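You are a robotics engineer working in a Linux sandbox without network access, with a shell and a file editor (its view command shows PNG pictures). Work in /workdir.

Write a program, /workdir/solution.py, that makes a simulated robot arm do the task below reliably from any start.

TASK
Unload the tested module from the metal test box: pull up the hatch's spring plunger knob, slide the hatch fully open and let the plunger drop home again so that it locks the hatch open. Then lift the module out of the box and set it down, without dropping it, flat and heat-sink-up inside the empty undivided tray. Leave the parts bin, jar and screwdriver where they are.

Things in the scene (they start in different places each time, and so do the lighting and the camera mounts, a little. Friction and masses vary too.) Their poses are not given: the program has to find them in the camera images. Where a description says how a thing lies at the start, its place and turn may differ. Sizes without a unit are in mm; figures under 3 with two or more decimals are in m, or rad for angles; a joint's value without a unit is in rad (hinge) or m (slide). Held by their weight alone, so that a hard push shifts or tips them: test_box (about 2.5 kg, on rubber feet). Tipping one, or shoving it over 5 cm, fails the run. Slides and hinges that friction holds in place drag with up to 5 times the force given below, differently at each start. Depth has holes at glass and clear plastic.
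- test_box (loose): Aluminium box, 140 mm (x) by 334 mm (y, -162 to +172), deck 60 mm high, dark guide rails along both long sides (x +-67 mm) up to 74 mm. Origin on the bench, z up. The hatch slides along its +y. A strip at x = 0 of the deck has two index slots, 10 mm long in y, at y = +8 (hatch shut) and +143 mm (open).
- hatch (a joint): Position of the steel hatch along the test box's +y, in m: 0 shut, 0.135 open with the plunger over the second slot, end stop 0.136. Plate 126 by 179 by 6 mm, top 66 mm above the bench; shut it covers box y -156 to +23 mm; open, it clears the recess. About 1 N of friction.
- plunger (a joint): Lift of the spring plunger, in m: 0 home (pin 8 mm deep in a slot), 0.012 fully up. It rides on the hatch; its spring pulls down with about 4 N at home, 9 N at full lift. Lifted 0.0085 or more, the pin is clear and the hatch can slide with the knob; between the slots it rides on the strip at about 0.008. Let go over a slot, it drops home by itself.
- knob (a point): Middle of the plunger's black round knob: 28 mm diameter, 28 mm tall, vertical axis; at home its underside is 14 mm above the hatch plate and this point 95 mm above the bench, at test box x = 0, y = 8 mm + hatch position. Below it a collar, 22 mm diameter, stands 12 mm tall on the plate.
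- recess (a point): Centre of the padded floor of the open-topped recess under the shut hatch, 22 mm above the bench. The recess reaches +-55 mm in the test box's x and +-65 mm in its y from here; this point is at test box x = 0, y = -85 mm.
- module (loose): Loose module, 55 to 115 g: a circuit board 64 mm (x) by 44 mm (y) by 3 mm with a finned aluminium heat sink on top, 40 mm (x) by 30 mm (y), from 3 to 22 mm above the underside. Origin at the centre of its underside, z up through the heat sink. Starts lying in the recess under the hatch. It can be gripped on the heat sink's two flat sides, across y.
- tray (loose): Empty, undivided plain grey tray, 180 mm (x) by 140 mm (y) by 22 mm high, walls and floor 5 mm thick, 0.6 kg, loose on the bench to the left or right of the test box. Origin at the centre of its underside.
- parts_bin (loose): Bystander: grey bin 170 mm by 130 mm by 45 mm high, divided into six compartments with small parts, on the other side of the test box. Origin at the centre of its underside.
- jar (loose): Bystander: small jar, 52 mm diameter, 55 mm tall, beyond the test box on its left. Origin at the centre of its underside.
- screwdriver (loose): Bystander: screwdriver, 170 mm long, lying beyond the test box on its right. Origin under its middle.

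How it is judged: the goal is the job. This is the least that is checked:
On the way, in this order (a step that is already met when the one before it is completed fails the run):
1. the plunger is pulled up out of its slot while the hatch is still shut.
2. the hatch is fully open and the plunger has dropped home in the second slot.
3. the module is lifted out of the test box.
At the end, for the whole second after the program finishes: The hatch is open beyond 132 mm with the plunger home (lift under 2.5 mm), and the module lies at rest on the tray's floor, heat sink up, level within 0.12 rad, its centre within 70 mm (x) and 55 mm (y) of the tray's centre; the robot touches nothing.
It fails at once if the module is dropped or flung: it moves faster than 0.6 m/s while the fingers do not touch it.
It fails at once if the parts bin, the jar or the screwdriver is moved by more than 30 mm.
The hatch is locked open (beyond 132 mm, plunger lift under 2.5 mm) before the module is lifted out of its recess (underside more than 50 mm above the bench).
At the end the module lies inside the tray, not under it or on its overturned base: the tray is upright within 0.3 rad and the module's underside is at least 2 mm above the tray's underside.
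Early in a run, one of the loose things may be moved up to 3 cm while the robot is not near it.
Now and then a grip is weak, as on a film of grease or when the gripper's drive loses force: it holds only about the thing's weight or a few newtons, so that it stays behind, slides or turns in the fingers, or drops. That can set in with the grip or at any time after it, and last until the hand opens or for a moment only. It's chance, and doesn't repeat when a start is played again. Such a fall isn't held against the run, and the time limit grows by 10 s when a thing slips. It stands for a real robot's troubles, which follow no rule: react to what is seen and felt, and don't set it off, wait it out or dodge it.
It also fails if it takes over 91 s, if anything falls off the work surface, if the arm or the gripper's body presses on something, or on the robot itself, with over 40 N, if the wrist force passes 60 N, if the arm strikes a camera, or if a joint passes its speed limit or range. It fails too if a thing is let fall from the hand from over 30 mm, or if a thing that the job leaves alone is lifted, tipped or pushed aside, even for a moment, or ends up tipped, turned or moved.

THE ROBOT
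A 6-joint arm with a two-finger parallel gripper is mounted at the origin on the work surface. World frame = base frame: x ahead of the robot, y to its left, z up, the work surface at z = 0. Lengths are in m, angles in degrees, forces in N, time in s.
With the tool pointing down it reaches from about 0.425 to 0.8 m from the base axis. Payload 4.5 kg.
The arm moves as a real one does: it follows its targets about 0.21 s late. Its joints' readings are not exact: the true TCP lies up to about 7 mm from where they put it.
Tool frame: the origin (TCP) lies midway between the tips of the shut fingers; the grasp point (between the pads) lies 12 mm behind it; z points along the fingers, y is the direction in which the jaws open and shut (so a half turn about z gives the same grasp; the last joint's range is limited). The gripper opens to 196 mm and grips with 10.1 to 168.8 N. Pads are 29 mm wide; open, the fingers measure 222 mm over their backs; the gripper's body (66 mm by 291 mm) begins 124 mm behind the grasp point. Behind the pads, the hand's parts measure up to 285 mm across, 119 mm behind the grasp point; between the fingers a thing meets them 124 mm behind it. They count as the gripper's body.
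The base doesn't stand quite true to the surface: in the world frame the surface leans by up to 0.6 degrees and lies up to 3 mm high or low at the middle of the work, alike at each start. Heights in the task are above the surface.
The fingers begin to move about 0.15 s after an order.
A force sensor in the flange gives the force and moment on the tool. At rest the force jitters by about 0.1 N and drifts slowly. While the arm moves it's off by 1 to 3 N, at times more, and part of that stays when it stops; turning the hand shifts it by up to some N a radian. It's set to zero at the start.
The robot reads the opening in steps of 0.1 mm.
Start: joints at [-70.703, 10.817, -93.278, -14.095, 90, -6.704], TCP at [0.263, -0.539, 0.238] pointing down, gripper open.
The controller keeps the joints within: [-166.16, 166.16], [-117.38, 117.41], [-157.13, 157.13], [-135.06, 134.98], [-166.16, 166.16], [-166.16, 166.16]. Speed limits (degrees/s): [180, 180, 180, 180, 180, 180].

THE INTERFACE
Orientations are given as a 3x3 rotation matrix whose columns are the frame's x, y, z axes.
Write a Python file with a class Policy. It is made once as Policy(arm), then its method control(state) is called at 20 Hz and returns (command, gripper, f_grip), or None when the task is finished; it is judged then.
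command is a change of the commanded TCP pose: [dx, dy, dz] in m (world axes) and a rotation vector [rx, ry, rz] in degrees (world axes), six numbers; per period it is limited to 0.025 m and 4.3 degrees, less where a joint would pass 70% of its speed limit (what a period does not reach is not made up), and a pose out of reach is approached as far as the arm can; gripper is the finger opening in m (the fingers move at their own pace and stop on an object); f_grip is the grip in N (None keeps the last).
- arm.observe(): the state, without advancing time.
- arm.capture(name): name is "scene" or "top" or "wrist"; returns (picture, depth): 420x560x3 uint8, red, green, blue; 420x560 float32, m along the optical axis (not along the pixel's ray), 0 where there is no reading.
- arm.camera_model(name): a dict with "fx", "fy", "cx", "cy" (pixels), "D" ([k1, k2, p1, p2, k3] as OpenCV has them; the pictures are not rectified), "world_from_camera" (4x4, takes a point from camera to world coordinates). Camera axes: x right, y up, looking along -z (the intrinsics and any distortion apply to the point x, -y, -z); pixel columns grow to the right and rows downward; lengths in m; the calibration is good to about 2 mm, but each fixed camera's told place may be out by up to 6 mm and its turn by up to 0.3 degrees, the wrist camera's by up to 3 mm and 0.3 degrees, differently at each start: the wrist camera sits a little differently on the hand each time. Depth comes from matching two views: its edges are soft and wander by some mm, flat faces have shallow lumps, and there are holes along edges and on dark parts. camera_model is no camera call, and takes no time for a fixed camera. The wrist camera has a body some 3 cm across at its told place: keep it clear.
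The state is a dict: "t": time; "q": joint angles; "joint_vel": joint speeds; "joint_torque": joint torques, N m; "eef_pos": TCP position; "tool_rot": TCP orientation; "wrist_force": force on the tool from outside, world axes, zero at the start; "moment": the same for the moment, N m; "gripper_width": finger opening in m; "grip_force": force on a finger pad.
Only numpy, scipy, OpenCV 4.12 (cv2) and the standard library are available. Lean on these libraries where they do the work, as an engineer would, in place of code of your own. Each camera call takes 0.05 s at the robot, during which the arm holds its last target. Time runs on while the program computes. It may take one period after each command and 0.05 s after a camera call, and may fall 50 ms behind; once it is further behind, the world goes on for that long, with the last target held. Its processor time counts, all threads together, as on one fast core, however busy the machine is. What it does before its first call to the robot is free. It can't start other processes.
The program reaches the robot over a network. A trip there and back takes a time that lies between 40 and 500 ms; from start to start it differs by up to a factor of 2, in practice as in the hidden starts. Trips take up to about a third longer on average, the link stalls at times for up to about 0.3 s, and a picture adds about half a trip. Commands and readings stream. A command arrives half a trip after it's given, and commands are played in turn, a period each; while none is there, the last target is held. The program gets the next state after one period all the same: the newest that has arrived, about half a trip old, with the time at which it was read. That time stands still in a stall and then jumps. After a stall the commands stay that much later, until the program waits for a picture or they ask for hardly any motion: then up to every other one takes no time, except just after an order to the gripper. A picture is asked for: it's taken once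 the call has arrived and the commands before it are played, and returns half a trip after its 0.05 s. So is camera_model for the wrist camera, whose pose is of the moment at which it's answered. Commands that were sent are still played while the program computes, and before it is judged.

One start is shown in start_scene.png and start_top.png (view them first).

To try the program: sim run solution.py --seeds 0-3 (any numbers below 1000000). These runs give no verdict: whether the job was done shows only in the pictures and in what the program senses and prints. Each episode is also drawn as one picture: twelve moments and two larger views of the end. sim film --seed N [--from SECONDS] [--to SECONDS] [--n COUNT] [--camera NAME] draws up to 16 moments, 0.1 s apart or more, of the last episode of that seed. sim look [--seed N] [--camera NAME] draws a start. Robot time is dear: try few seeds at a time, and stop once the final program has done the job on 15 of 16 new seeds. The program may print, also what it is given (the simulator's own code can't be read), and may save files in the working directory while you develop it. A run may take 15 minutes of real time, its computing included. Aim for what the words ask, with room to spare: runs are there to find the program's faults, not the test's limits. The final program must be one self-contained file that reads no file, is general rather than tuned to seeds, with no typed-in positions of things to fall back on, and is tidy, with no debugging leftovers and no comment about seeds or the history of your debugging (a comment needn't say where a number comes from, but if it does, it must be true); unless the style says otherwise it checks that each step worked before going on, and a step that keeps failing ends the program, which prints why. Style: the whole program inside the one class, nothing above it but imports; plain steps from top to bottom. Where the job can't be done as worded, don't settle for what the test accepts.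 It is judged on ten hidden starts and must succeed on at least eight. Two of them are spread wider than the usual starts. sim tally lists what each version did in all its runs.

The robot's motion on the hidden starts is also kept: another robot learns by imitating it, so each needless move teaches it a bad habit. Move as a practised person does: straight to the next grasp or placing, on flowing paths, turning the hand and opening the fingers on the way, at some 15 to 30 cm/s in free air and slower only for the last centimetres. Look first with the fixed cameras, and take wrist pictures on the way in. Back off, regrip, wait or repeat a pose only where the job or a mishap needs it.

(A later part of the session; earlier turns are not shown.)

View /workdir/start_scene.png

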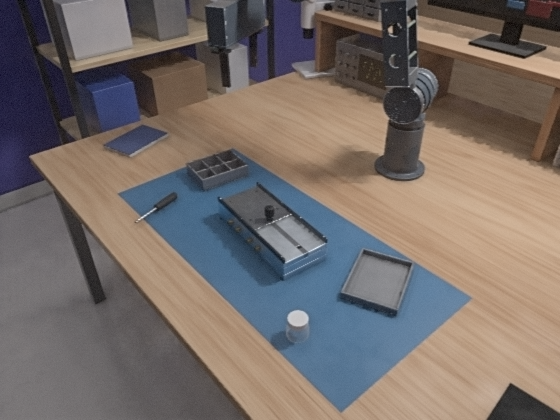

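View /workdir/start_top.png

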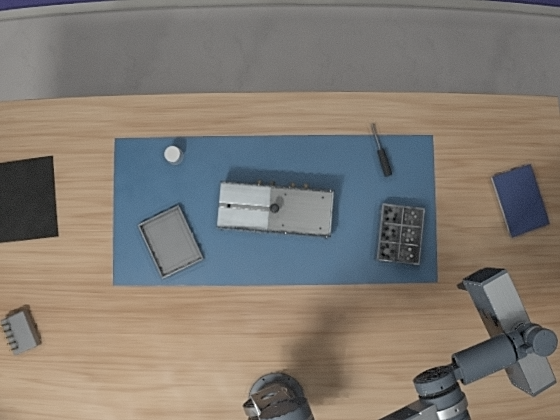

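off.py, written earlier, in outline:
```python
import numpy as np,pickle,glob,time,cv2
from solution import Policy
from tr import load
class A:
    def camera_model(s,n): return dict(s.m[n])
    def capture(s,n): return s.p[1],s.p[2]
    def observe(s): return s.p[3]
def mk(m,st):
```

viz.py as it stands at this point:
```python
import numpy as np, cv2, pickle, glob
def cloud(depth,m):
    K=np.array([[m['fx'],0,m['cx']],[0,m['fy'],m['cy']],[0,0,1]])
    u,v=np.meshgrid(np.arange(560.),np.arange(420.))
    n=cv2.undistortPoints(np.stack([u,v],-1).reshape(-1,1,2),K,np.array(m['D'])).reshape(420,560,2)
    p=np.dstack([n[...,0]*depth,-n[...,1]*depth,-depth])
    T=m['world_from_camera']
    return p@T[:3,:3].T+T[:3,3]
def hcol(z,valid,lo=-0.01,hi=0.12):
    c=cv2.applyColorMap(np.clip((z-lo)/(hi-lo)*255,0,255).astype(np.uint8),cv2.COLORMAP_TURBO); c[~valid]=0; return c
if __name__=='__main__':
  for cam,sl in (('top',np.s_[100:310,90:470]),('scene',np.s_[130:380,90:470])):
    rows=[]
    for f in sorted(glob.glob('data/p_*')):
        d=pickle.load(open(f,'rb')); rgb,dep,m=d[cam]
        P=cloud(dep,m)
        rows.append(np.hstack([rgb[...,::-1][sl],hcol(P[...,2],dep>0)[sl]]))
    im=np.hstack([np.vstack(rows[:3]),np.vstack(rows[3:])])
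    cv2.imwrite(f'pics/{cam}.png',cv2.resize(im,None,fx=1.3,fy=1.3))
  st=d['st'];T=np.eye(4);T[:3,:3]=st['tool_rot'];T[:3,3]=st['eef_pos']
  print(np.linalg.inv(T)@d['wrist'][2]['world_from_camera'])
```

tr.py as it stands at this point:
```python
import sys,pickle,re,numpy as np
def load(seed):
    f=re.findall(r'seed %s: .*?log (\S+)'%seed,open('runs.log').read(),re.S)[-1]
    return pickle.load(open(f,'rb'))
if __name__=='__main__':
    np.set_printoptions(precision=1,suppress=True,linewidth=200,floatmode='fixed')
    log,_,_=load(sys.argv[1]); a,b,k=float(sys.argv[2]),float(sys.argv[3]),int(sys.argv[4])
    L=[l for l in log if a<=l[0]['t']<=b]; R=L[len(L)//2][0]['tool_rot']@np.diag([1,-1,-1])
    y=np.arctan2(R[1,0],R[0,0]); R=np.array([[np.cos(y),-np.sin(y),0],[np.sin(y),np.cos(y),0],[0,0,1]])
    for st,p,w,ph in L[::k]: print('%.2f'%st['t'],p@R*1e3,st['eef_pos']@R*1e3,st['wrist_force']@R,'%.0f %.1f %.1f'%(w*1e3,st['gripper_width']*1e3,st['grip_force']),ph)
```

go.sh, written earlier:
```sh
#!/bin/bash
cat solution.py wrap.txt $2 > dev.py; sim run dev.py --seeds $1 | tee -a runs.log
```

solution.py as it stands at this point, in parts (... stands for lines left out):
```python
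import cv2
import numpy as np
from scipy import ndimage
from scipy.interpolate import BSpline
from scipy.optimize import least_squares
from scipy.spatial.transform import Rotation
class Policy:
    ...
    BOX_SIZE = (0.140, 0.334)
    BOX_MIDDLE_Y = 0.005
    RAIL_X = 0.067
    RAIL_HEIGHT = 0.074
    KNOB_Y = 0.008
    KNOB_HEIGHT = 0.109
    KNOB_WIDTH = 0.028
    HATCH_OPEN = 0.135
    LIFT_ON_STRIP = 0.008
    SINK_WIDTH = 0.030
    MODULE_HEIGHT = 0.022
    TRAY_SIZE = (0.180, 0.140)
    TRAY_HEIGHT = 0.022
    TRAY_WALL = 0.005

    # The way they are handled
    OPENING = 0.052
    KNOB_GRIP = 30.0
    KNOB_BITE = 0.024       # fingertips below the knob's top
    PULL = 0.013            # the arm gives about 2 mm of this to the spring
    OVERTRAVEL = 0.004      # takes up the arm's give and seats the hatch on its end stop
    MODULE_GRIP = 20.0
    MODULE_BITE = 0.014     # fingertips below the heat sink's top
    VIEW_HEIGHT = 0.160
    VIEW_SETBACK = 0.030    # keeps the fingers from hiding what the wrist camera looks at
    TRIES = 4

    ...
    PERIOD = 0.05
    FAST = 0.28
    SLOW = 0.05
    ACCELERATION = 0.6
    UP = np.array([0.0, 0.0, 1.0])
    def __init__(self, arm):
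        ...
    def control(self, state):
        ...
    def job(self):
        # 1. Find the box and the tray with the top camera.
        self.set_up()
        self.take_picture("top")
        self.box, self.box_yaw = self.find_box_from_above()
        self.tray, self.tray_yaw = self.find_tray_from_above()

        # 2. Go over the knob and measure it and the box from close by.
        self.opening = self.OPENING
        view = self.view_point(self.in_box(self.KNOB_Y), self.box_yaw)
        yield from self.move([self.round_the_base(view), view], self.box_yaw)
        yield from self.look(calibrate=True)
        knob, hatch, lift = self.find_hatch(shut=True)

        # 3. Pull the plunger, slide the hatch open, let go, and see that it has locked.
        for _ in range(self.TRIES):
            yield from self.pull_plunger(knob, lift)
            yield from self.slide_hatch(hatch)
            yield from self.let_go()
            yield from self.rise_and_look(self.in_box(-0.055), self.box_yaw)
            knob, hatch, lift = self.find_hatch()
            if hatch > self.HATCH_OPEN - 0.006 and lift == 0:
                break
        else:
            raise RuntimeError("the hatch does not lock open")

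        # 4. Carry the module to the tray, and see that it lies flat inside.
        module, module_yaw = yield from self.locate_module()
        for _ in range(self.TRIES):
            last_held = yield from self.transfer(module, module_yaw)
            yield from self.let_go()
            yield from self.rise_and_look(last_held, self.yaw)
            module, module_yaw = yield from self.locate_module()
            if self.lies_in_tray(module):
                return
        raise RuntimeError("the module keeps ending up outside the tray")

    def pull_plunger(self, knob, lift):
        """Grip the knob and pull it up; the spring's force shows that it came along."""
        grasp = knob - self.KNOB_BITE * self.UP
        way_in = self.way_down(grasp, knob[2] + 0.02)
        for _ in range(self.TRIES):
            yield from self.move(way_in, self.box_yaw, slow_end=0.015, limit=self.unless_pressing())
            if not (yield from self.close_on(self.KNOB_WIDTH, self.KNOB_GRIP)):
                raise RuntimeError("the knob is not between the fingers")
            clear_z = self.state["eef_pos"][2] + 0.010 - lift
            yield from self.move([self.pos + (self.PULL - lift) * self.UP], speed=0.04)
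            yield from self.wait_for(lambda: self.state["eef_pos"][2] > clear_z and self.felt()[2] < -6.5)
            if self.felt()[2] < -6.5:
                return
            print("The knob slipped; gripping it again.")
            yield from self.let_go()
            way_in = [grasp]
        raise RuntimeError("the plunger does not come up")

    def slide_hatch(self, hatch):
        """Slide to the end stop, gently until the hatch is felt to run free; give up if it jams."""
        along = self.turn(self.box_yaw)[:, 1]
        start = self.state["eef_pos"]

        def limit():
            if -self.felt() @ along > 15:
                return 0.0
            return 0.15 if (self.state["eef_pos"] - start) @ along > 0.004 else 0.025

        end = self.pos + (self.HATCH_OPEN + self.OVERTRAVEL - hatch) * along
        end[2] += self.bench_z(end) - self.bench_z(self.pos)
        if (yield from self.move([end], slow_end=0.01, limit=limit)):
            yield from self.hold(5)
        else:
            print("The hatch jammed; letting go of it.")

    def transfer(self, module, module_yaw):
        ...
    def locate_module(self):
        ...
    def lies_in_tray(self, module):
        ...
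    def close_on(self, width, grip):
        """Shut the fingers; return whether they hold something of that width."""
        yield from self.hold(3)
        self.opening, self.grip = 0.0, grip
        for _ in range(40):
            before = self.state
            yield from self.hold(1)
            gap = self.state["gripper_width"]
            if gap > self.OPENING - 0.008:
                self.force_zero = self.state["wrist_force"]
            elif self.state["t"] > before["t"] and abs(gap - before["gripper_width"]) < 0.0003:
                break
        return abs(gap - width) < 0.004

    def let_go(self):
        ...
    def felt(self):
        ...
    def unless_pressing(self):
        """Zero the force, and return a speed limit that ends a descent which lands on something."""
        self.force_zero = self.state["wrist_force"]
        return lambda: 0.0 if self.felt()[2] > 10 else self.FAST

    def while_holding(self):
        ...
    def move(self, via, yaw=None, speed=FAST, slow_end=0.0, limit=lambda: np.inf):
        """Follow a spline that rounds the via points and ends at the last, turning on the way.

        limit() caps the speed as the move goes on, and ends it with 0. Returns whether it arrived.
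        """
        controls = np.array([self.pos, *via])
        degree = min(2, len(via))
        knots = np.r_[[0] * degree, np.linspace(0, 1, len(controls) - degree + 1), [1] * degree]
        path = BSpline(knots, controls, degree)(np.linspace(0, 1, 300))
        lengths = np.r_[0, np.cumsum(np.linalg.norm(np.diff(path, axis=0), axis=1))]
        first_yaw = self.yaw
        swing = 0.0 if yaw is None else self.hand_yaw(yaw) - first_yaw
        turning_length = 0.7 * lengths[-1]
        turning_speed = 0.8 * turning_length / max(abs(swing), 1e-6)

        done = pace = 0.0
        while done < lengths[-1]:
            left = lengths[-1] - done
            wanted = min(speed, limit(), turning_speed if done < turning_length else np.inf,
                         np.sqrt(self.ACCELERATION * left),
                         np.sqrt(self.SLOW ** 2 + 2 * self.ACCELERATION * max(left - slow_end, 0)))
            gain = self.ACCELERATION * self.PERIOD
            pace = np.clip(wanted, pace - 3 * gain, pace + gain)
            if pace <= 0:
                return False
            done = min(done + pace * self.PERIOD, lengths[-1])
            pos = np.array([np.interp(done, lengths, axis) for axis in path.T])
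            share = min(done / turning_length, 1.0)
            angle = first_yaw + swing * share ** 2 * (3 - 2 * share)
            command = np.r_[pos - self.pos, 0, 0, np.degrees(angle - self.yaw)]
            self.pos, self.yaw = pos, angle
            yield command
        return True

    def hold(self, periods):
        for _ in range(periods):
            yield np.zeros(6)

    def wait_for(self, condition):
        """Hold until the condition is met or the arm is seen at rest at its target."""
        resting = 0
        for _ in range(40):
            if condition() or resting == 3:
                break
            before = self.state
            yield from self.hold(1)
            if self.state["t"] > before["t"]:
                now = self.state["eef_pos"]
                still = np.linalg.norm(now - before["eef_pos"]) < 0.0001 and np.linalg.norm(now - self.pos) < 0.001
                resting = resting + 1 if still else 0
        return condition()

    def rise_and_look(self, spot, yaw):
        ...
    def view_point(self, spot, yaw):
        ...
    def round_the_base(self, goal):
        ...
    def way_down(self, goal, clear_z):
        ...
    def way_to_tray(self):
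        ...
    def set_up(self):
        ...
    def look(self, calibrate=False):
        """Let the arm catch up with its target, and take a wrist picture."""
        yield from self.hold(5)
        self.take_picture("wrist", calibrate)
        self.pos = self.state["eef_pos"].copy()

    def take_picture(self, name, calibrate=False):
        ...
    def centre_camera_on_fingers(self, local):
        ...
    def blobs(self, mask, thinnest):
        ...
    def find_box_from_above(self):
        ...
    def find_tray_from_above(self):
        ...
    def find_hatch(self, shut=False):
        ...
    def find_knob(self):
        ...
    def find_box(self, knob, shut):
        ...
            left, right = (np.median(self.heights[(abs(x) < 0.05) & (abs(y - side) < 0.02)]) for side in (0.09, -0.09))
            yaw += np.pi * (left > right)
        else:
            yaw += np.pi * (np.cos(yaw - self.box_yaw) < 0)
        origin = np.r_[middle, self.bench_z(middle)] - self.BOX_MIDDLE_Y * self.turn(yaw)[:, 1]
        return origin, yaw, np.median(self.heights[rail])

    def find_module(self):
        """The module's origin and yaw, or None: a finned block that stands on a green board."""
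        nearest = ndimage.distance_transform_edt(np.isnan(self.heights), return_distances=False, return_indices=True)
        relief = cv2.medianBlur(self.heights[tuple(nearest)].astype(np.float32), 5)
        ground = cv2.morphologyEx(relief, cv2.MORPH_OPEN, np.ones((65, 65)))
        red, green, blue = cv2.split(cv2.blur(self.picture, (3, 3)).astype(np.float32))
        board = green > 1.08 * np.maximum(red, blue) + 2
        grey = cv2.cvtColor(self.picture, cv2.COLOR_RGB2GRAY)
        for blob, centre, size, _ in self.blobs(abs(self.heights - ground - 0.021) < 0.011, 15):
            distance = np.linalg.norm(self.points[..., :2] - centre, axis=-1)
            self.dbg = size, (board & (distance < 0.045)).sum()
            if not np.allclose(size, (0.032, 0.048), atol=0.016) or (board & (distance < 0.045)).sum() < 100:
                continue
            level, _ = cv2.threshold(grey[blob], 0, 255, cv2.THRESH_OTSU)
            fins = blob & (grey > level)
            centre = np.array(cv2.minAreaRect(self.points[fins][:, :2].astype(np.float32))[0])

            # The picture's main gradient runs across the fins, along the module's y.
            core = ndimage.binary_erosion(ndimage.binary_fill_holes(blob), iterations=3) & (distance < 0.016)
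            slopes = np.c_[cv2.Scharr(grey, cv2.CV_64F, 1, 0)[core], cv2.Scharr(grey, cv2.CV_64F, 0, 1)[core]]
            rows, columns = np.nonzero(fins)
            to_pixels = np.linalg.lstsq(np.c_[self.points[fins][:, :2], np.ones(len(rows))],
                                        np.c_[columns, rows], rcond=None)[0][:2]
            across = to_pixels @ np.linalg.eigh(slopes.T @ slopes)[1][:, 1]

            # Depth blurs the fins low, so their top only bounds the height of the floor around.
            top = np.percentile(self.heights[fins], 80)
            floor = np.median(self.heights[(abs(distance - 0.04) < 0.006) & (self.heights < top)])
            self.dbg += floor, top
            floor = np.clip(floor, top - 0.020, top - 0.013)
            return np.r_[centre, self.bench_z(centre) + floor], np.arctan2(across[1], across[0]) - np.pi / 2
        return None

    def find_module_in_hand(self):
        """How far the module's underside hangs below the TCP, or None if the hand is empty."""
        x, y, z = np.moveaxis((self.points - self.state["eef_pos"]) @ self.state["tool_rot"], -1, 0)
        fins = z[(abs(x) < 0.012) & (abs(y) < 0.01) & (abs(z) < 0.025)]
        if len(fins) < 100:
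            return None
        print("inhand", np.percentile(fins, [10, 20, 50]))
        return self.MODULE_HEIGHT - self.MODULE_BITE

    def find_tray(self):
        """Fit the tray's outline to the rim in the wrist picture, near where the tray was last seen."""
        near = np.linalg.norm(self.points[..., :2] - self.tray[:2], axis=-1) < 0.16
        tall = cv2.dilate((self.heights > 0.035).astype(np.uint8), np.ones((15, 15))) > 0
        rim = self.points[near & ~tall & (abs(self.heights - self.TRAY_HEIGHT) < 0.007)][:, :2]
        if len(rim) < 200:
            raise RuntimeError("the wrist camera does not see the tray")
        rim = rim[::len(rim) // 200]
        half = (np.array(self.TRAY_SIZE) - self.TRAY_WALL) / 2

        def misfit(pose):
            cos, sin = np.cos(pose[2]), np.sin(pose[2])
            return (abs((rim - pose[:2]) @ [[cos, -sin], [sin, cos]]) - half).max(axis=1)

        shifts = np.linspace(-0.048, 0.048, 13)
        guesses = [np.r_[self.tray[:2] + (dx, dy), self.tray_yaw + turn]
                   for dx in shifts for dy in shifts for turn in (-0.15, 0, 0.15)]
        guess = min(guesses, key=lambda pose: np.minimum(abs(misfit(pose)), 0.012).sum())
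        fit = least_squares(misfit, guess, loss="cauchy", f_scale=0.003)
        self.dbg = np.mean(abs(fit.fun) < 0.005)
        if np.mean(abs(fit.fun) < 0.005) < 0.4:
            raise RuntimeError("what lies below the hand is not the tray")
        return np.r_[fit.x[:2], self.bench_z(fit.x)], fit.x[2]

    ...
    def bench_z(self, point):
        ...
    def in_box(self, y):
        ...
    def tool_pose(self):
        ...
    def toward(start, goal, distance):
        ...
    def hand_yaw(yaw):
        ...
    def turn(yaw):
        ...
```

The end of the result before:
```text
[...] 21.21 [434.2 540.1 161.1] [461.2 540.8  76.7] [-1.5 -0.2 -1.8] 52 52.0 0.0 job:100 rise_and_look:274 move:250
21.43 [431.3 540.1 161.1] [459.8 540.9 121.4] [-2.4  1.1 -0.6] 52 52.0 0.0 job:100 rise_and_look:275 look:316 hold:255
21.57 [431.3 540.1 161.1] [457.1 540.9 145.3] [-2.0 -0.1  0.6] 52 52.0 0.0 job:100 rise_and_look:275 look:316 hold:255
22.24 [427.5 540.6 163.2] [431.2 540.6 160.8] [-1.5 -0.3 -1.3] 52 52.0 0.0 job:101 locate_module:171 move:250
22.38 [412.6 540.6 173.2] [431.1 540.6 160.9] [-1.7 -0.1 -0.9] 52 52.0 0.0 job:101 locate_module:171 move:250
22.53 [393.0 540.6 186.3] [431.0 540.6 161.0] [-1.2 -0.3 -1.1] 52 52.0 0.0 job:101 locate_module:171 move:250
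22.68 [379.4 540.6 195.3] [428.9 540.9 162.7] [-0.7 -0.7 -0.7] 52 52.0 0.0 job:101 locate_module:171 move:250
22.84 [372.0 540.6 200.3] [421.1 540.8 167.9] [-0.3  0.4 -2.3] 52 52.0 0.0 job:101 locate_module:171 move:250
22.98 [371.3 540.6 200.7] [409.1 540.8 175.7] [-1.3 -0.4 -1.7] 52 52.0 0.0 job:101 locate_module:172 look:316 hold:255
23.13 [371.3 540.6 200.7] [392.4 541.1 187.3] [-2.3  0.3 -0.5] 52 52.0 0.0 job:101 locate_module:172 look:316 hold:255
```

```bash
cd /workdir; cat > v5.py <<'E'
from off import *; from viz import hcol; import sys
rows=[]
for q in sys.argv[1:]:
    s,i=q.split(':'); log,pics,mod=load(s); a,P=mk({k:v[0] for k,v in mod.items()},log[0][0])
    a.p=pics[int(i)]; P.take_picture('wrist'); v=~np.isnan(P.heights)
    rows.append(np.hstack([P.picture[110:275,140:400,::-1],hcol(np.nan_to_num(P.heights),v,0,.08 if P.state['gripper_width']>.04 else .16)[110:275,140:400]]))
rows+=[rows[0]*0]*(len(rows)%2)
cv2.imwrite('pics/w.png',cv2.resize(np.vstack([np.hstack(rows[i:i+2]) for i in range(0,len(rows),2)]),None,fx=1.85,fy=1.85,interpolation=cv2.INTER_CUBIC))
E
python3 v5.py 4:2 4:3 3:3 5:3 3:4 3:5 5:2 5:4
```

View /workdir/pics/w.png

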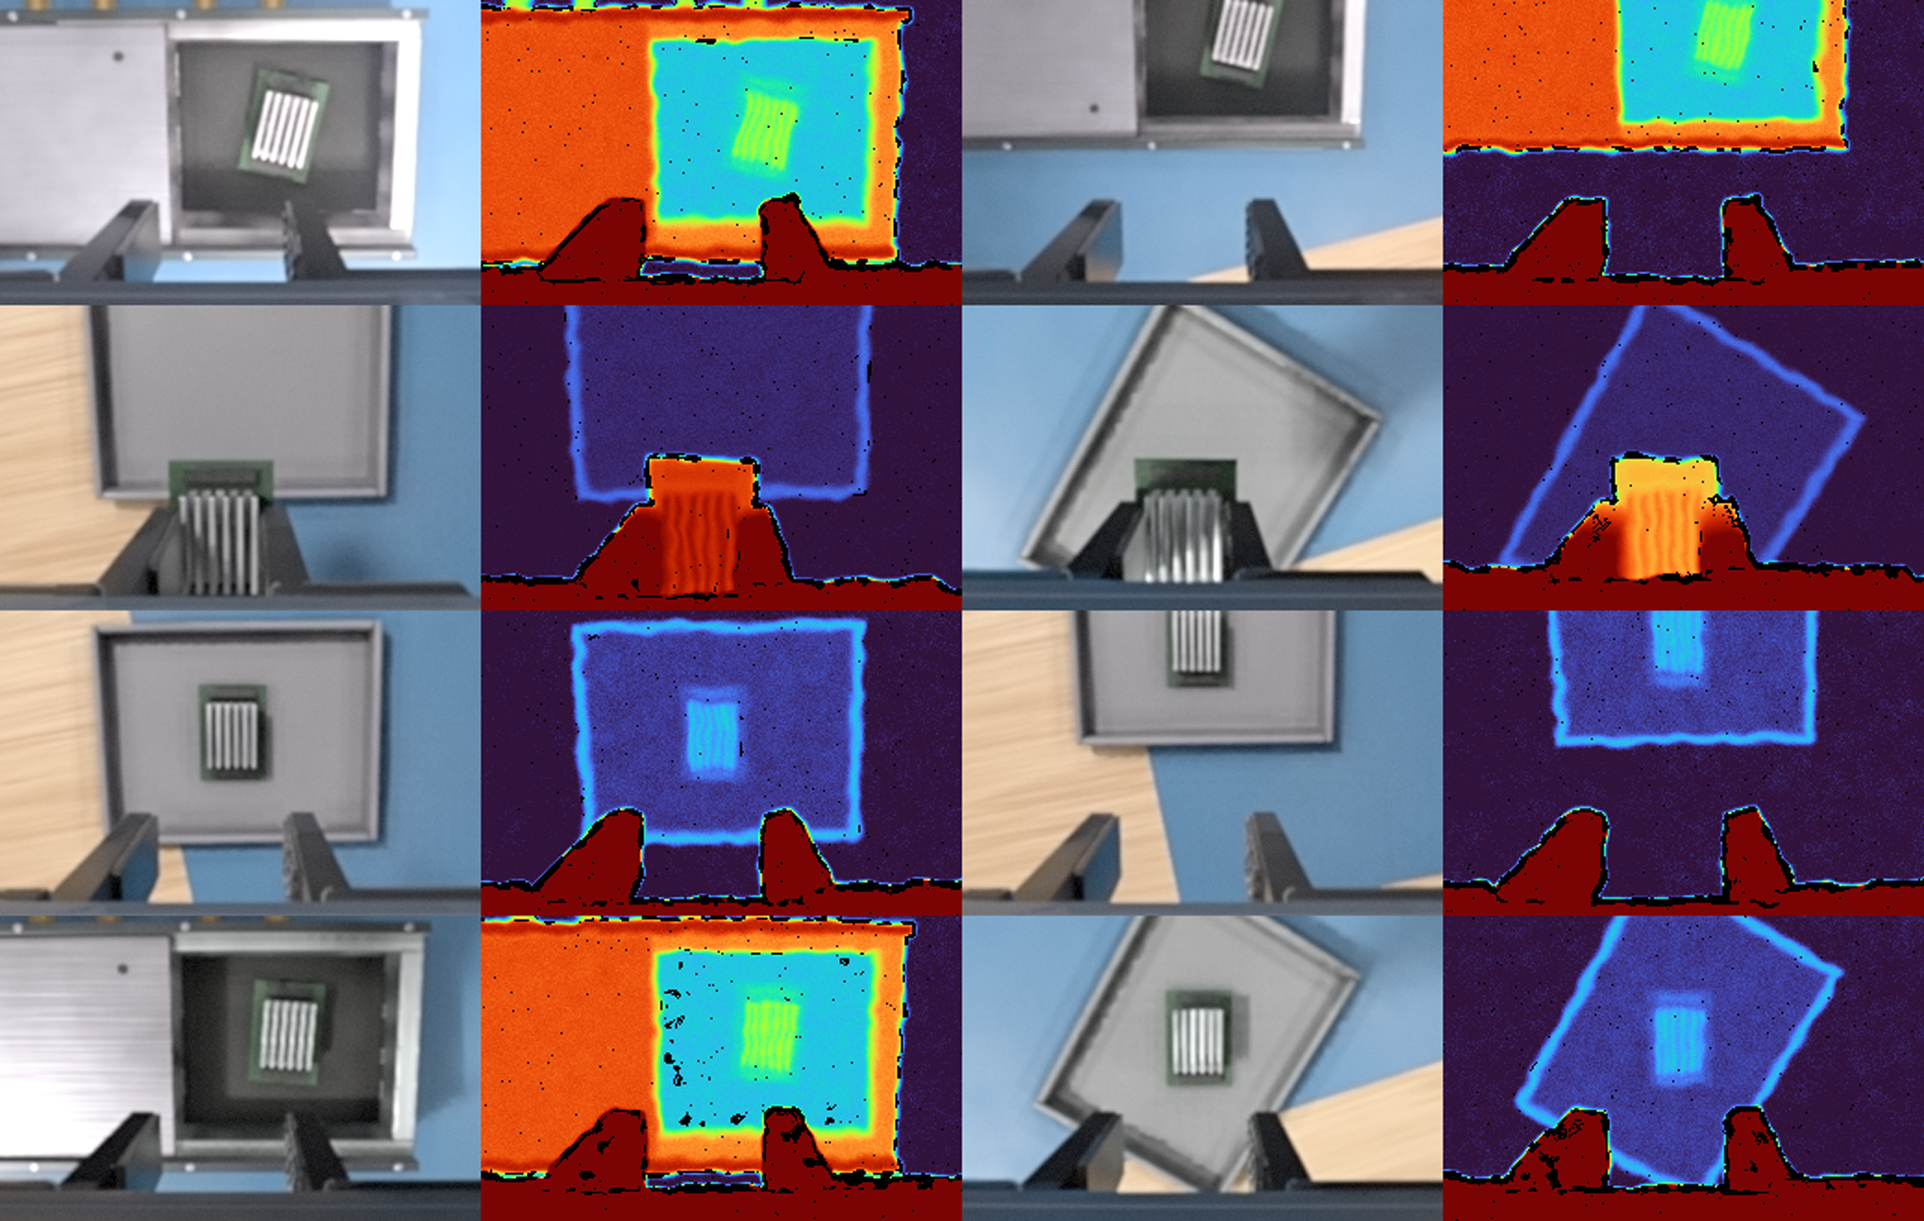

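```bash
cd /workdir; python3 - <<'E'
s=open('solution.py').read()
def R(a,b):
    global s
    assert s.count(a)==1,a
    s=s.replace(a,b)
a=s.index('    def find_module(self)'); b=s.index('    def find_tray(self)')
s=s[:a]+'''    def find_module(self):
        """The module's origin and yaw, or None: a block of the heat sink's size, striped by its fins."""
        nearest = ndimage.distance_transform_edt(np.isnan(self.heights), return_distances=False, return_indices=True)
        relief = cv2.medianBlur(self.heights[tuple(nearest)].astype(np.float32), 5)
        ground = cv2.morphologyEx(relief, cv2.MORPH_OPEN, np.ones((65, 65)))
        raised = (abs(self.heights - ground - 0.021) < 0.011) & (self.heights < self.KNOB_HEIGHT)
        grey = cv2.cvtColor(self.picture, cv2.COLOR_RGB2GRAY)
        gradient = np.dstack(cv2.spatialGradient(grey)) / 8
        for blob, centre, size, _ in self.blobs(raised, 15):
            if not np.allclose(size, (0.034, 0.050), atol=0.018):
                continue
            distance = np.linalg.norm(self.points[..., :2] - centre, axis=-1)
            slopes = gradient[blob & (distance < 0.015)]
            if len(slopes) < 100:
                continue
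            (weak, strong), directions = np.linalg.eigh(np.cov(slopes.T))
            self.dbg = size, weak ** .5, strong ** .5
            if strong < max(8 ** 2, 5 * weak):
                continue
            fins = blob & (grey > cv2.threshold(grey[blob], 0, 255, cv2.THRESH_OTSU)[0])
            centre = np.array(cv2.minAreaRect(self.points[fins][:, :2].astype(np.float32))[0])

            # The picture's main gradient runs across the fins, along the module's y.
            rows, columns = np.nonzero(fins)
            to_pixels = np.linalg.lstsq(np.c_[self.points[fins][:, :2], np.ones(len(rows))],
                                        np.c_[columns, rows], rcond=None)[0][:2]
            across = to_pixels @ directions[:, 1]

            # Depth blurs the fins low, so their top only bounds the height of the floor around.
            top = np.percentile(self.heights[fins], 80)
            floor = np.median(self.heights[(abs(distance - 0.04) < 0.006) & (self.heights < top)])
            self.dbg += floor, top
            floor = np.clip(floor, top - 0.020, top - 0.013)
            return np.r_[centre, self.bench_z(centre) + floor], np.arctan2(across[1], across[0]) - np.pi / 2
        return None

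    def find_module_in_hand(self):
        """How far the module's underside hangs below the TCP, or None if the hand is empty."""
        x, y, z = np.moveaxis((self.points - self.state["eef_pos"]) @ self.state["tool_rot"], -1, 0)
        fins = z[(abs(x) < 0.012) & (abs(y) < 0.01) & (abs(z) < 0.025)]
        if len(fins) < 100:
            return None
        return np.percentile(fins, 10) - 0.002 + self.MODULE_HEIGHT  # the fins read 2 mm low

'''+s[b:]
R("""    PULL = 0.013            # the arm gives about 2 mm of this to the spring
""","""    PULL = 0.0125           # the arm gives up to 2.5 mm of this to the spring
    EASE = 0.0025           # lowered again while sliding, so as not to hoist the box by the plunger
""")
R('[2] + 0.010 - lift','[2] + 0.009 - lift')
R("""        end[2] += self.bench_z(end) - self.bench_z(self.pos)
        if (yield from self.move([end], slow""","""        end[2] += self.bench_z(end) - self.bench_z(self.pos)
        way = np.array([self.toward(self.pos, end, 0.015), end]) - self.EASE * self.UP
        if (yield from self.move(way, slow""")
R("""            yield from self.pull_plunger(knob, lift)
            yield from self.slide_hatch(hatch)
""","""            if (yield from self.pull_plunger(knob, lift)):
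                yield from self.slide_hatch(hatch)
""")
R("""                raise RuntimeError("the knob is not between the fingers")
""","""                print("The grasp missed the knob.")
                return False
""")
R("""< -6.5:
                return
""","""< -6.5:
                return True
""")
R("""grip = 0.0, grip
""","""grip = 0.0, grip
        seen_open = False
""")
R("""                self.force_zero = self.state["wrist_force"]
            elif self.state""","""                seen_open, self.force_zero = True, self.state["wrist_force"]
            elif seen_open and self.state""")
open('solution.py','w').write(s)
E
cat > off2.py <<'E'
from off import *; import sys
for s in sys.argv[1:]:
    log,pics,mod=load(s); a,P=mk({k:v[0] for k,v in mod.items()},log[0][0])
    for i,p in enumerate(pics):
        if p[0]!='wrist': continue
        a.p=p; P.take_picture('wrist',i==1); P.dbg=0
        print(s,i,P.find_module(),P.dbg,P.find_module_in_hand())
E
python3 off2.py 0 1 2 3 4 5; python3 tr.py 5 17.2 18.3 2|cut -c1-100;python3 tr.py 5 9 10.1 2|cut -c1-100; python3 tr.py 4 8.8 9.9 2|cut -c1-100
```

```text
0 1 None 0 None
0 2 (array([ 0.5936, -0.0476,  0.022 ]), -0.157269108155081) (array([0.0344, 0.0415]), 2.8777836543593263, 33.64044334566959, 0.021674302494127336, 0.03770491134477093) None
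1 1 None 0 None
1 2 (array([ 0.6982, -0.0585,  0.0172]), 0.21538979592483032) (array([0.0325, 0.0449]), 2.543989347969691, 28.39399605366818, 0.021904226999206383, 0.039045951869367115) None
2 1 None (array([0.0239, 0.0381]), 1.4249523114309763, 7.616552800617275) None
2 2 (array([ 0.5624, -0.3415,  0.0069]), 0.2726404315158708) (array([0.0225, 0.0459]), 2.779375103402628, 9.272937907575182, 0.005715807223415848, 0.032106783700886946) None
3 1 None (array([0.0228, 0.0346]), 6.214806748610852, 9.547653691104987) None
3 2 (array([ 0.5791, -0.1321,  0.0191]), -0.16169583841775537) (array([0.0336, 0.0432]), 2.1458135660192452, 34.03237938621018, 0.021776927598108904, 0.03852462731900322) None
3 3 None 0 0.007993709496245156
3 4 (array([0.5543, 0.4463, 0.0063]), -0.1892747781220796) (array([0.031 , 0.0421]), 0.9615517386584161, 28.330536137356425, 0.004438044286564725, 0.02082514977269226) None
3 5 (array([0.5563, 0.4453, 0.0062]), -0.18972036381670088) (array([0.0332, 0.0425]), 1.263350817312669, 31.75387838969412, 0.004555970518009024, 0.020814152668283376) None
4 1 None 0 None
4 2 (array([ 0.5148, -0.0795,  0.0179]), -0.4467387361434516) (array([0.0336, 0.0421]), 2.5201601014283264, 32.13304413796942, 0.021791806461602704, 0.0387008311584) None
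4 3 (array([ 0.5146, -0.0779,  0.0183]), -0.44808016232218706) (array([0.0337, 0.0412]), 2.125047437926814, 28.49320939783295, 0.021830665590480733, 0.037827130920159324) None
5 1 None 0 None
5 2 (array([ 0.6496, -0.0639,  0.0203]), -0.30836640066000154) (array([0.0321, 0.0427]), 2.893877073646186, 31.075398452335346, 0.02160447861090974, 0.03831195408510953) None
5 3 None 0 0.009723623691127463
5 4 (array([ 0.4132, -0.2862,  0.0025]), -0.31975211064479336) (array([0.03 , 0.043]), 2.0537914417765535, 29.778889625210876, 0.004625161646997683, 0.020832096792403332) None
17.21 [ 482.8 -141.7   12.3] [ 482.7 -142.7   45.3] [-0.6 -2.9 -2.9] 0 29.8 20.0 job:98 transfer:160
17.31 [ 482.8 -141.7    9.6] [ 482.4 -142.6   34.6] [-1.4 -3.6 -0.2] 0 29.8 20.0 job:98 transfer:160
17.41 [ 482.8 -141.7    9.6] [ 482.5 -142.6   27.3] [-1.1 -3.1 -0.4] 0 29.8 20.0 job:98 transfer:162
17.50 [ 482.8 -141.7    9.6] [ 482.5 -142.6   21.9] [-1.0 -2.9 -0.4] 0 29.8 20.0 job:98 transfer:162
17.60 [ 482.8 -141.7    9.6] [ 482.5 -142.6   16.5] [-1.7 -3.3 -1.0] 0 29.8 20.0 job:98 transfer:162
17.69 [ 482.8 -141.7    9.6] [ 482.3 -142.5   12.9] [-1.4 -3.4 -1.5] 0 29.8 20.0 job:98 transfer:162
17.79 [ 482.8 -141.7    9.6] [ 482.3 -142.5   10.9] [-1.1 -3.3 -1.1] 0 29.8 20.0 job:98 transfer:162
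17.91 [ 482.8 -141.7    9.6] [ 482.9 -142.8   10.6] [-2.1 -2.7  6.0] 52 29.8 20.0 job:99 let_go:200 
18.01 [ 482.8 -141.7    9.6] [ 483.1 -142.9   10.6] [-2.5 -2.1  7.4] 52 29.8 20.0 job:99 let_go:200 
18.11 [ 482.8 -141.7   14.1] [ 483.2 -142.9   10.6] [-2.4 -2.3  7.6] 52 29.8 20.0 job:100 rise_and_l
18.20 [ 482.8 -141.7   24.6] [ 483.3 -142.9   10.6] [-3.2 -2.4  8.3] 52 29.8 20.0 job:100 rise_and_l
9.01 [641.7 336.7  95.8] [641.3 276.2  94.3] [-2.1 -7.0 -8.3] 0 27.3 30.0 job:86 slide_hatch:136 mov
9.12 [641.7 337.5  95.8] [641.3 292.9  94.6] [-3.6 -4.6 -7.5] 0 27.3 30.0 job:86 slide_hatch:137 hol
9.22 [641.7 337.5  95.8] [641.3 307.2  94.8] [-4.2 -5.3 -8.8] 0 27.3 30.0 job:86 slide_hatch:137 hol
9.28 [641.7 337.5  95.8] [641.2 315.5  94.9] [-4.6 -5.4 -8.3] 0 27.3 30.0 job:86 slide_hatch:137 hol
9.28 [641.7 337.5  95.8] [641.2 315.5  94.9] [-4.6 -5.4 -8.3] 52 27.3 30.0 job:87 let_go:200 hold:25
9.52 [641.7 337.5  95.8] [641.3 333.3  95.2] [-5.8 -5.0 -8.6] 52 27.3 30.0 job:87 let_go:200 hold:25
9.61 [641.7 337.5 100.3] [641.9 334.6  95.1] [ -3.4 -11.1  -7.9] 52 27.3 30.0 job:88 rise_and_look:2
9.72 [641.5 336.7 110.8] [642.3 335.8  95.3] [ -2.2 -10.2  -9.0] 52 27.5 6.5 job:88 rise_and_look:27
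9.79 [641.0 333.4 126.9] [642.9 337.8  96.8] [-0.4 -2.7  0.7] 52 36.2 0.0 job:88 rise_and_look:274 m
9.92 [639.3 322.5 146.3] [643.1 339.0  97.5] [-1.1 -3.1 -0.4] 52 50.7 0.0 job:88 rise_and_look:274 m
10.02 [635.5 298.6 158.2] [642.0 338.6  99.4] [-0.8 -4.0 -1.6] 52 51.8 0.0 job:88 rise_and_look:274 
8.80 [521.7 285.2  93.9] [521.6 247.6  92.3] [10.4 -5.3 -8.2] 0 27.3 30.0 job:86 slide_hatch:137 hol
8.87 [521.7 285.2  93.9] [521.5 256.3  92.2] [ 9.7 -4.7 -8.0] 0 27.3 30.0 job:86 slide_hatch:137 hol
8.99 [521.7 285.2  93.9] [521.4 269.0  92.2] [ 9.3 -4.0 -9.2] 52 27.3 30.0 job:87 let_go:200 hold:25
9.13 [521.7 285.2  93.9] [521.3 278.1  92.2] [ 9.7 -4.3 -7.5] 52 27.3 30.0 job:87 let_go:200 hold:25
9.21 [521.7 285.2  95.4] [521.3 280.7  92.2] [ 9.1 -4.0 -7.4] 52 27.3 30.0 job:88 rise_and_look:274 
9.34 [521.7 284.9 102.9] [520.8 282.0  91.6] [ 6.6 -8.8 -7.9] 52 27.3 30.0 job:88 rise_and_look:274 
9.42 [521.4 283.2 116.3] [520.7 282.3  91.5] [ 6.0 -8.7 -8.0] 52 27.3 30.0 job:88 rise_and_look:274 
9.53 [520.4 276.9 134.6] [520.9 284.5  92.4] [ 4.9 -0.5  1.0] 52 37.8 0.0 job:88 rise_and_look:274 m
9.62 [517.6 258.8 151.7] [521.4 285.4  93.2] [ 5.8 -1.5 -0.4] 52 49.7 0.0 job:88 rise_and_look:274 m
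9.74 [513.3 231.7 156.2] [521.2 285.6  96.7] [ 5.4 -1.9 -1.6] 52 51.8 0.0 job:88 rise_and_look:274 m
9.84 [509.0 204.1 156.2] [521.0 285.4 104.9] [ 5.0  0.0 -1.0] 52 52.0 0.0 job:88 rise_and_look:274 m
```

```bash
cd /workdir; cat > ed.py <<'E'
s=open('solution.py').read()
def R(a,b):
    global s
    assert s.count(a)==1,a
    s=s.replace(a,b); open('solution.py','w').write(s)
E
python3 - <<'E'
from ed import R
R("""        for blob, centre, size, _ in self.blobs(raised, 15):
            if not np.allclose(size, (0.034, 0.050), atol=0.018):
""","""        found, contrast = None, 13.0
        for blob, centre, (width, length), _ in self.blobs(raised, 15):
            if not (0.025 < width < 0.052 and 0.032 < length < 0.068):
""")
R("""            self.dbg = size, weak ** .5, strong ** .5
            if strong < max(8 ** 2, 5 * weak):
                continue
""","""            if strong < max(contrast ** 2, 5 * weak):
                continue
            self.dbg = width, length, weak ** .5, strong ** .5
            contrast = np.sqrt(strong)
""")
R("""            return np.r_[centre, self.bench_z(centre) + floor], np.arctan2(across[1], across[0]) - np.pi / 2
        return None
""","""            found = np.r_[centre, self.bench_z(centre) + floor], np.arctan2(across[1], across[0]) - np.pi / 2
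        return found
""")
R("self.dbg += floor, top","self.dbg = np.r_[self.dbg, floor, top]")
R("""            yield from self.hold(5)
        else:""","""            yield from self.catch_up()
        else:""")
R('''        """Let the arm catch up with its target, and take a wrist picture."""
        yield from self.hold(5)
''','''        """Take a wrist picture once the arm is at its target."""
        yield from self.catch_up()
''')
R('''    def wait_for(''','''    def catch_up(self):
        """Hold just long enough for the lagging arm to arrive before the next order reaches it."""
        yield from self.hold(5)
        yield from self.wait_for(lambda: np.linalg.norm(self.state["eef_pos"] - self.pos) < 0.018)

    def wait_for(''')
E
./go.sh 10-17 | cut -c1-190 | grep -v -e find_box -e find_knob -e drawn -e ' log '
```

```text
seed 10: ran (22.52 s, 0.43 s of it while the program computed)
  peaks (forces smoothed over 0.04 s; joint_speed as a share of its limit): {'wrist_N': 12.48, 'joint_speed': 0.22}
  printed:
    0.62 find_tray_from_above [ 0.4114 -0.4157  0.0214  1.309 ] 11.474069595336914 cpu 0.28
    4.37 find_hatch [ 0.6489 -0.0943  0.1041  0.      0.    ]  cpu 0.02
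    11.82 find_hatch [0.6747 0.0356 0.1052 0.1329 0.    ] 0.00026779732786152977 cpu 0.02
    11.82 find_module [ 0.624  -0.1899  0.0176 -0.0004] [ 0.0327  0.0427  2.4084 34.1616  0.0217  0.038 ] cpu 0.03
    16.70 find_module_in_hand 0.00905481402845223  cpu 0.00
    16.70 find_tray [ 0.4125 -0.4432 -0.0063  1.2794] 1.0 cpu 0.02
    21.04 find_module [ 0.4121 -0.443  -0.001   0.0069] [ 0.0322  0.0456  2.5214 20.4162  0.0051  0.0208] cpu 0.03
    Done: the hatch is locked open and the module lies in the tray.
seed 11: ran (20.81 s, 0.44 s of it while the program computed)
  peaks (forces smoothed over 0.04 s; joint_speed as a share of its limit): {'wrist_N': 11.28, 'joint_speed': 0.32}
  printed:
    0.53 find_tray_from_above [ 0.4412 -0.3046  0.0222  1.309 ] 17.43751335144043 cpu 0.26
    4.22 find_hatch [ 0.4499 -0.0021  0.1066  0.      0.    ]  cpu 0.02
    10.99 find_hatch [0.4866 0.1257 0.1061 0.1333 0.    ] 0.0004611652691675211 cpu 0.01
    10.99 find_module [ 0.4168 -0.0814  0.0203 -0.5128] [ 0.0357  0.0419  6.5144 39.3267  0.0219  0.0384] cpu 0.03
    15.11 find_module_in_hand 0.009240032507438089  cpu 0.00
    15.11 find_tray [ 0.4284 -0.2782 -0.0038  1.2476] 1.0 cpu 0.03
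    19.38 find_module [ 0.427  -0.2787  0.0012 -0.518 ] [ 0.0324  0.043   2.1485 31.6119  0.0047  0.0208] cpu 0.03
    Done: the hatch is locked open and the module lies in the tray.
seed 12: ran (22.94 s, 0.52 s of it while the program computed)
  peaks (forces smoothed over 0.04 s; joint_speed as a share of its limit): {'wrist_N': 12.43, 'joint_speed': 0.28}
  printed:
    0.64 find_tray_from_above [ 0.5889 -0.4028  0.0138  0.8727] 29.914682388305664 cpu 0.33
    4.92 find_hatch [0.4847 0.1017 0.1097 0.     0.    ]  cpu 0.02
    12.03 find_hatch [0.5105 0.2324 0.1101 0.1324 0.    ] 0.00013454694997847017 cpu 0.01
    12.03 find_module [ 0.4603  0.008   0.0229 -0.4365] [ 0.0341  0.0417  2.5375 28.3298  0.0218  0.0389] cpu 0.03
    17.25 find_module_in_hand 0.0087034431253194  cpu 0.00
    17.25 find_tray [ 0.5747 -0.4025 -0.004   0.8298] 1.0 cpu 0.02
    21.47 find_module [ 0.5747 -0.4033  0.0009 -0.4377] [ 0.0336  0.0444  1.5754 23.8475  0.0048  0.021 ] cpu 0.03
    Done: the hatch is locked open and the module lies in the tray.
seed 13: ran (23.37 s, 0.51 s of it while the program computed)
  peaks (forces smoothed over 0.04 s; joint_speed as a share of its limit): {'wrist_N': 10.31, 'joint_speed': 0.24}
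  printed:
    0.70 find_tray_from_above [ 0.545  -0.43    0.0351  1.5708] 11.512840270996094 cpu 0.26
    4.86 find_hatch [0.6124 0.079  0.1074 0.     0.    ]  cpu 0.02
    12.28 find_hatch [0.6315 0.2119 0.1072 0.1323 0.    ] 0.0004018606184220813 cpu 0.01
    12.28 find_module [ 0.5899 -0.0032  0.0208 -0.4513] [ 0.034   0.0429  5.8588 25.9815  0.0219  0.0386] cpu 0.03
    17.44 find_module_in_hand 0.008683736500650293  cpu 0.00
    17.44 find_tray [ 0.5262 -0.4714 -0.0056  1.5354] 0.839622641509434 cpu 0.02
    21.89 find_module [ 0.5255 -0.4721 -0.0007 -0.4529] [ 0.0335  0.0433  1.5303 28.6171  0.0049  0.0211] cpu 0.04
    Done: the hatch is locked open and the module lies in the tray.
seed 14: ran (21.08 s, 0.33 s of it while the program computed)
  peaks (forces smoothed over 0.04 s; joint_speed as a share of its limit): {'wrist_N': 10.67, 'joint_speed': 0.26}
  printed:
    0.42 find_tray_from_above [ 0.6059 -0.2805  0.0148  2.618 ] 12.303409576416016 cpu 0.26
    4.31 find_hatch [0.4807 0.0993 0.1071 0.     0.    ]  cpu 0.02
    10.98 find_hatch [0.4503 0.2312 0.1083 0.1321 0.    ] 0.00041560295807362146 cpu 0.01
    10.98 find_module [0.4981 0.01   0.0198 0.3369] [ 0.0332  0.0424  1.9942 24.3394  0.022   0.0383] cpu 0.03
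    15.49 find_module_in_hand 0.008358789294119142  cpu 0.00
    15.49 find_tray [ 0.6293 -0.2922 -0.0058  2.6049] 0.7276995305164319 cpu 0.02
    19.65 find_module [ 0.63   -0.2926 -0.001   0.3336] [ 0.0323  0.0433  1.133  16.1069  0.0046  0.0206] cpu 0.03
    Done: the hatch is locked open and the module lies in the tray.
seed 15: ran (28.38 s, 0.47 s of it while the program computed)
  peaks (forces smoothed over 0.04 s; joint_speed as a share of its limit): {'wrist_N': 11.6, 'joint_speed': 0.25}
  printed:
    0.58 find_tray_from_above [ 0.3957 -0.386   0.0206  2.2689] 13.040656089782715 cpu 0.25
    4.49 find_hatch [ 0.6593 -0.0339  0.1072  0.      0.    ]  cpu 0.01
    11.79 find_hatch [0.6939 0.0945 0.1079 0.132  0.    ] 0.00015197211509179742 cpu 0.02
    11.79 find_module [ 0.629  -0.1277  0.0204 -0.3719] [ 0.0331  0.0424  2.559  33.0763  0.0218  0.0385] cpu 0.04
    The module slipped out of the fingers.
    16.69 find_module [ 0.6293 -0.1266  0.0204 -0.3737] [ 0.0344  0.0448  1.3865 28.7322  0.0219  0.0389] cpu 0.04
    21.51 find_module_in_hand 0.008642352056191101  cpu 0.00
    21.51 find_tray [ 0.41   -0.3809 -0.0032  2.2317] 1.0 cpu 0.02
    25.46 find_module None  cpu 0.03
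    26.90 find_module [ 0.4098 -0.3811  0.0014 -0.3855] [ 0.0322  0.0426  2.1469 14.4059  0.0048  0.0204] cpu 0.03
    Done: the hatch is locked open and the module lies in the tray.
seed 16: ran (21.54 s, 0.5 s of it while the program computed)
  peaks (forces smoothed over 0.04 s; joint_speed as a share of its limit): {'wrist_N': 12.57, 'joint_speed': 0.28}
  printed:
    0.51 find_tray_from_above [ 0.5347 -0.4282  0.029   3.0543] 11.540390014648438 cpu 0.28
    4.22 find_hatch [0.472  0.0559 0.109  0.     0.    ]  cpu 0.02
    11.03 find_hatch [0.4827 0.1879 0.1091 0.1326 0.    ] 5.726109584085204e-05 cpu 0.02
    11.03 find_module [ 0.46   -0.0454  0.0223  0.1238] [ 0.0336  0.0436  3.1417 34.803   0.0219  0.0383] cpu 0.03
    16.16 find_module_in_hand 0.008591397519916113  cpu 0.00
    16.16 find_tray [ 0.5322 -0.4422 -0.0046  3.0431] 1.0 cpu 0.02
    20.07 find_module [ 0.5317 -0.4427  0.0004  0.1212] [ 0.0332  0.042   2.0852 28.7872  0.0048  0.0211] cpu 0.04
    Done: the hatch is locked open and the module lies in the tray.
seed 17: ran (21.38 s, 0.43 s of it while the program computed)
  peaks (forces smoothed over 0.04 s; joint_speed as a share of its limit): {'wrist_N': 11.64, 'joint_speed': 0.19}
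  printed:
    0.49 find_tray_from_above [ 0.5189 -0.4183  0.0149  0.9599] 13.34245777130127 cpu 0.25
    4.17 find_hatch [ 0.6865 -0.0516  0.1078  0.      0.    ]  cpu 0.02
    11.14 find_hatch [0.6972 0.0814 0.1078 0.1321 0.    ] -9.571571901879905e-05 cpu 0.01
    11.14 find_module [ 0.6702 -0.1441  0.0212 -0.0229] [ 0.032   0.0443  3.0651 36.0537  0.0217  0.0379] cpu 0.03
    15.72 find_module_in_hand 0.009546150933124282  cpu 0.00
    15.72 find_tray [ 0.5274 -0.4417 -0.0035  0.9807] 1.0 cpu 0.02
    19.93 find_module [ 0.5267 -0.4424  0.0016 -0.028 ] [ 0.0324  0.0431  1.397  27.5453  0.0047  0.0209] cpu 0.04
    Done: the hatch is locked open and the module lies in the tray.
8 run
```

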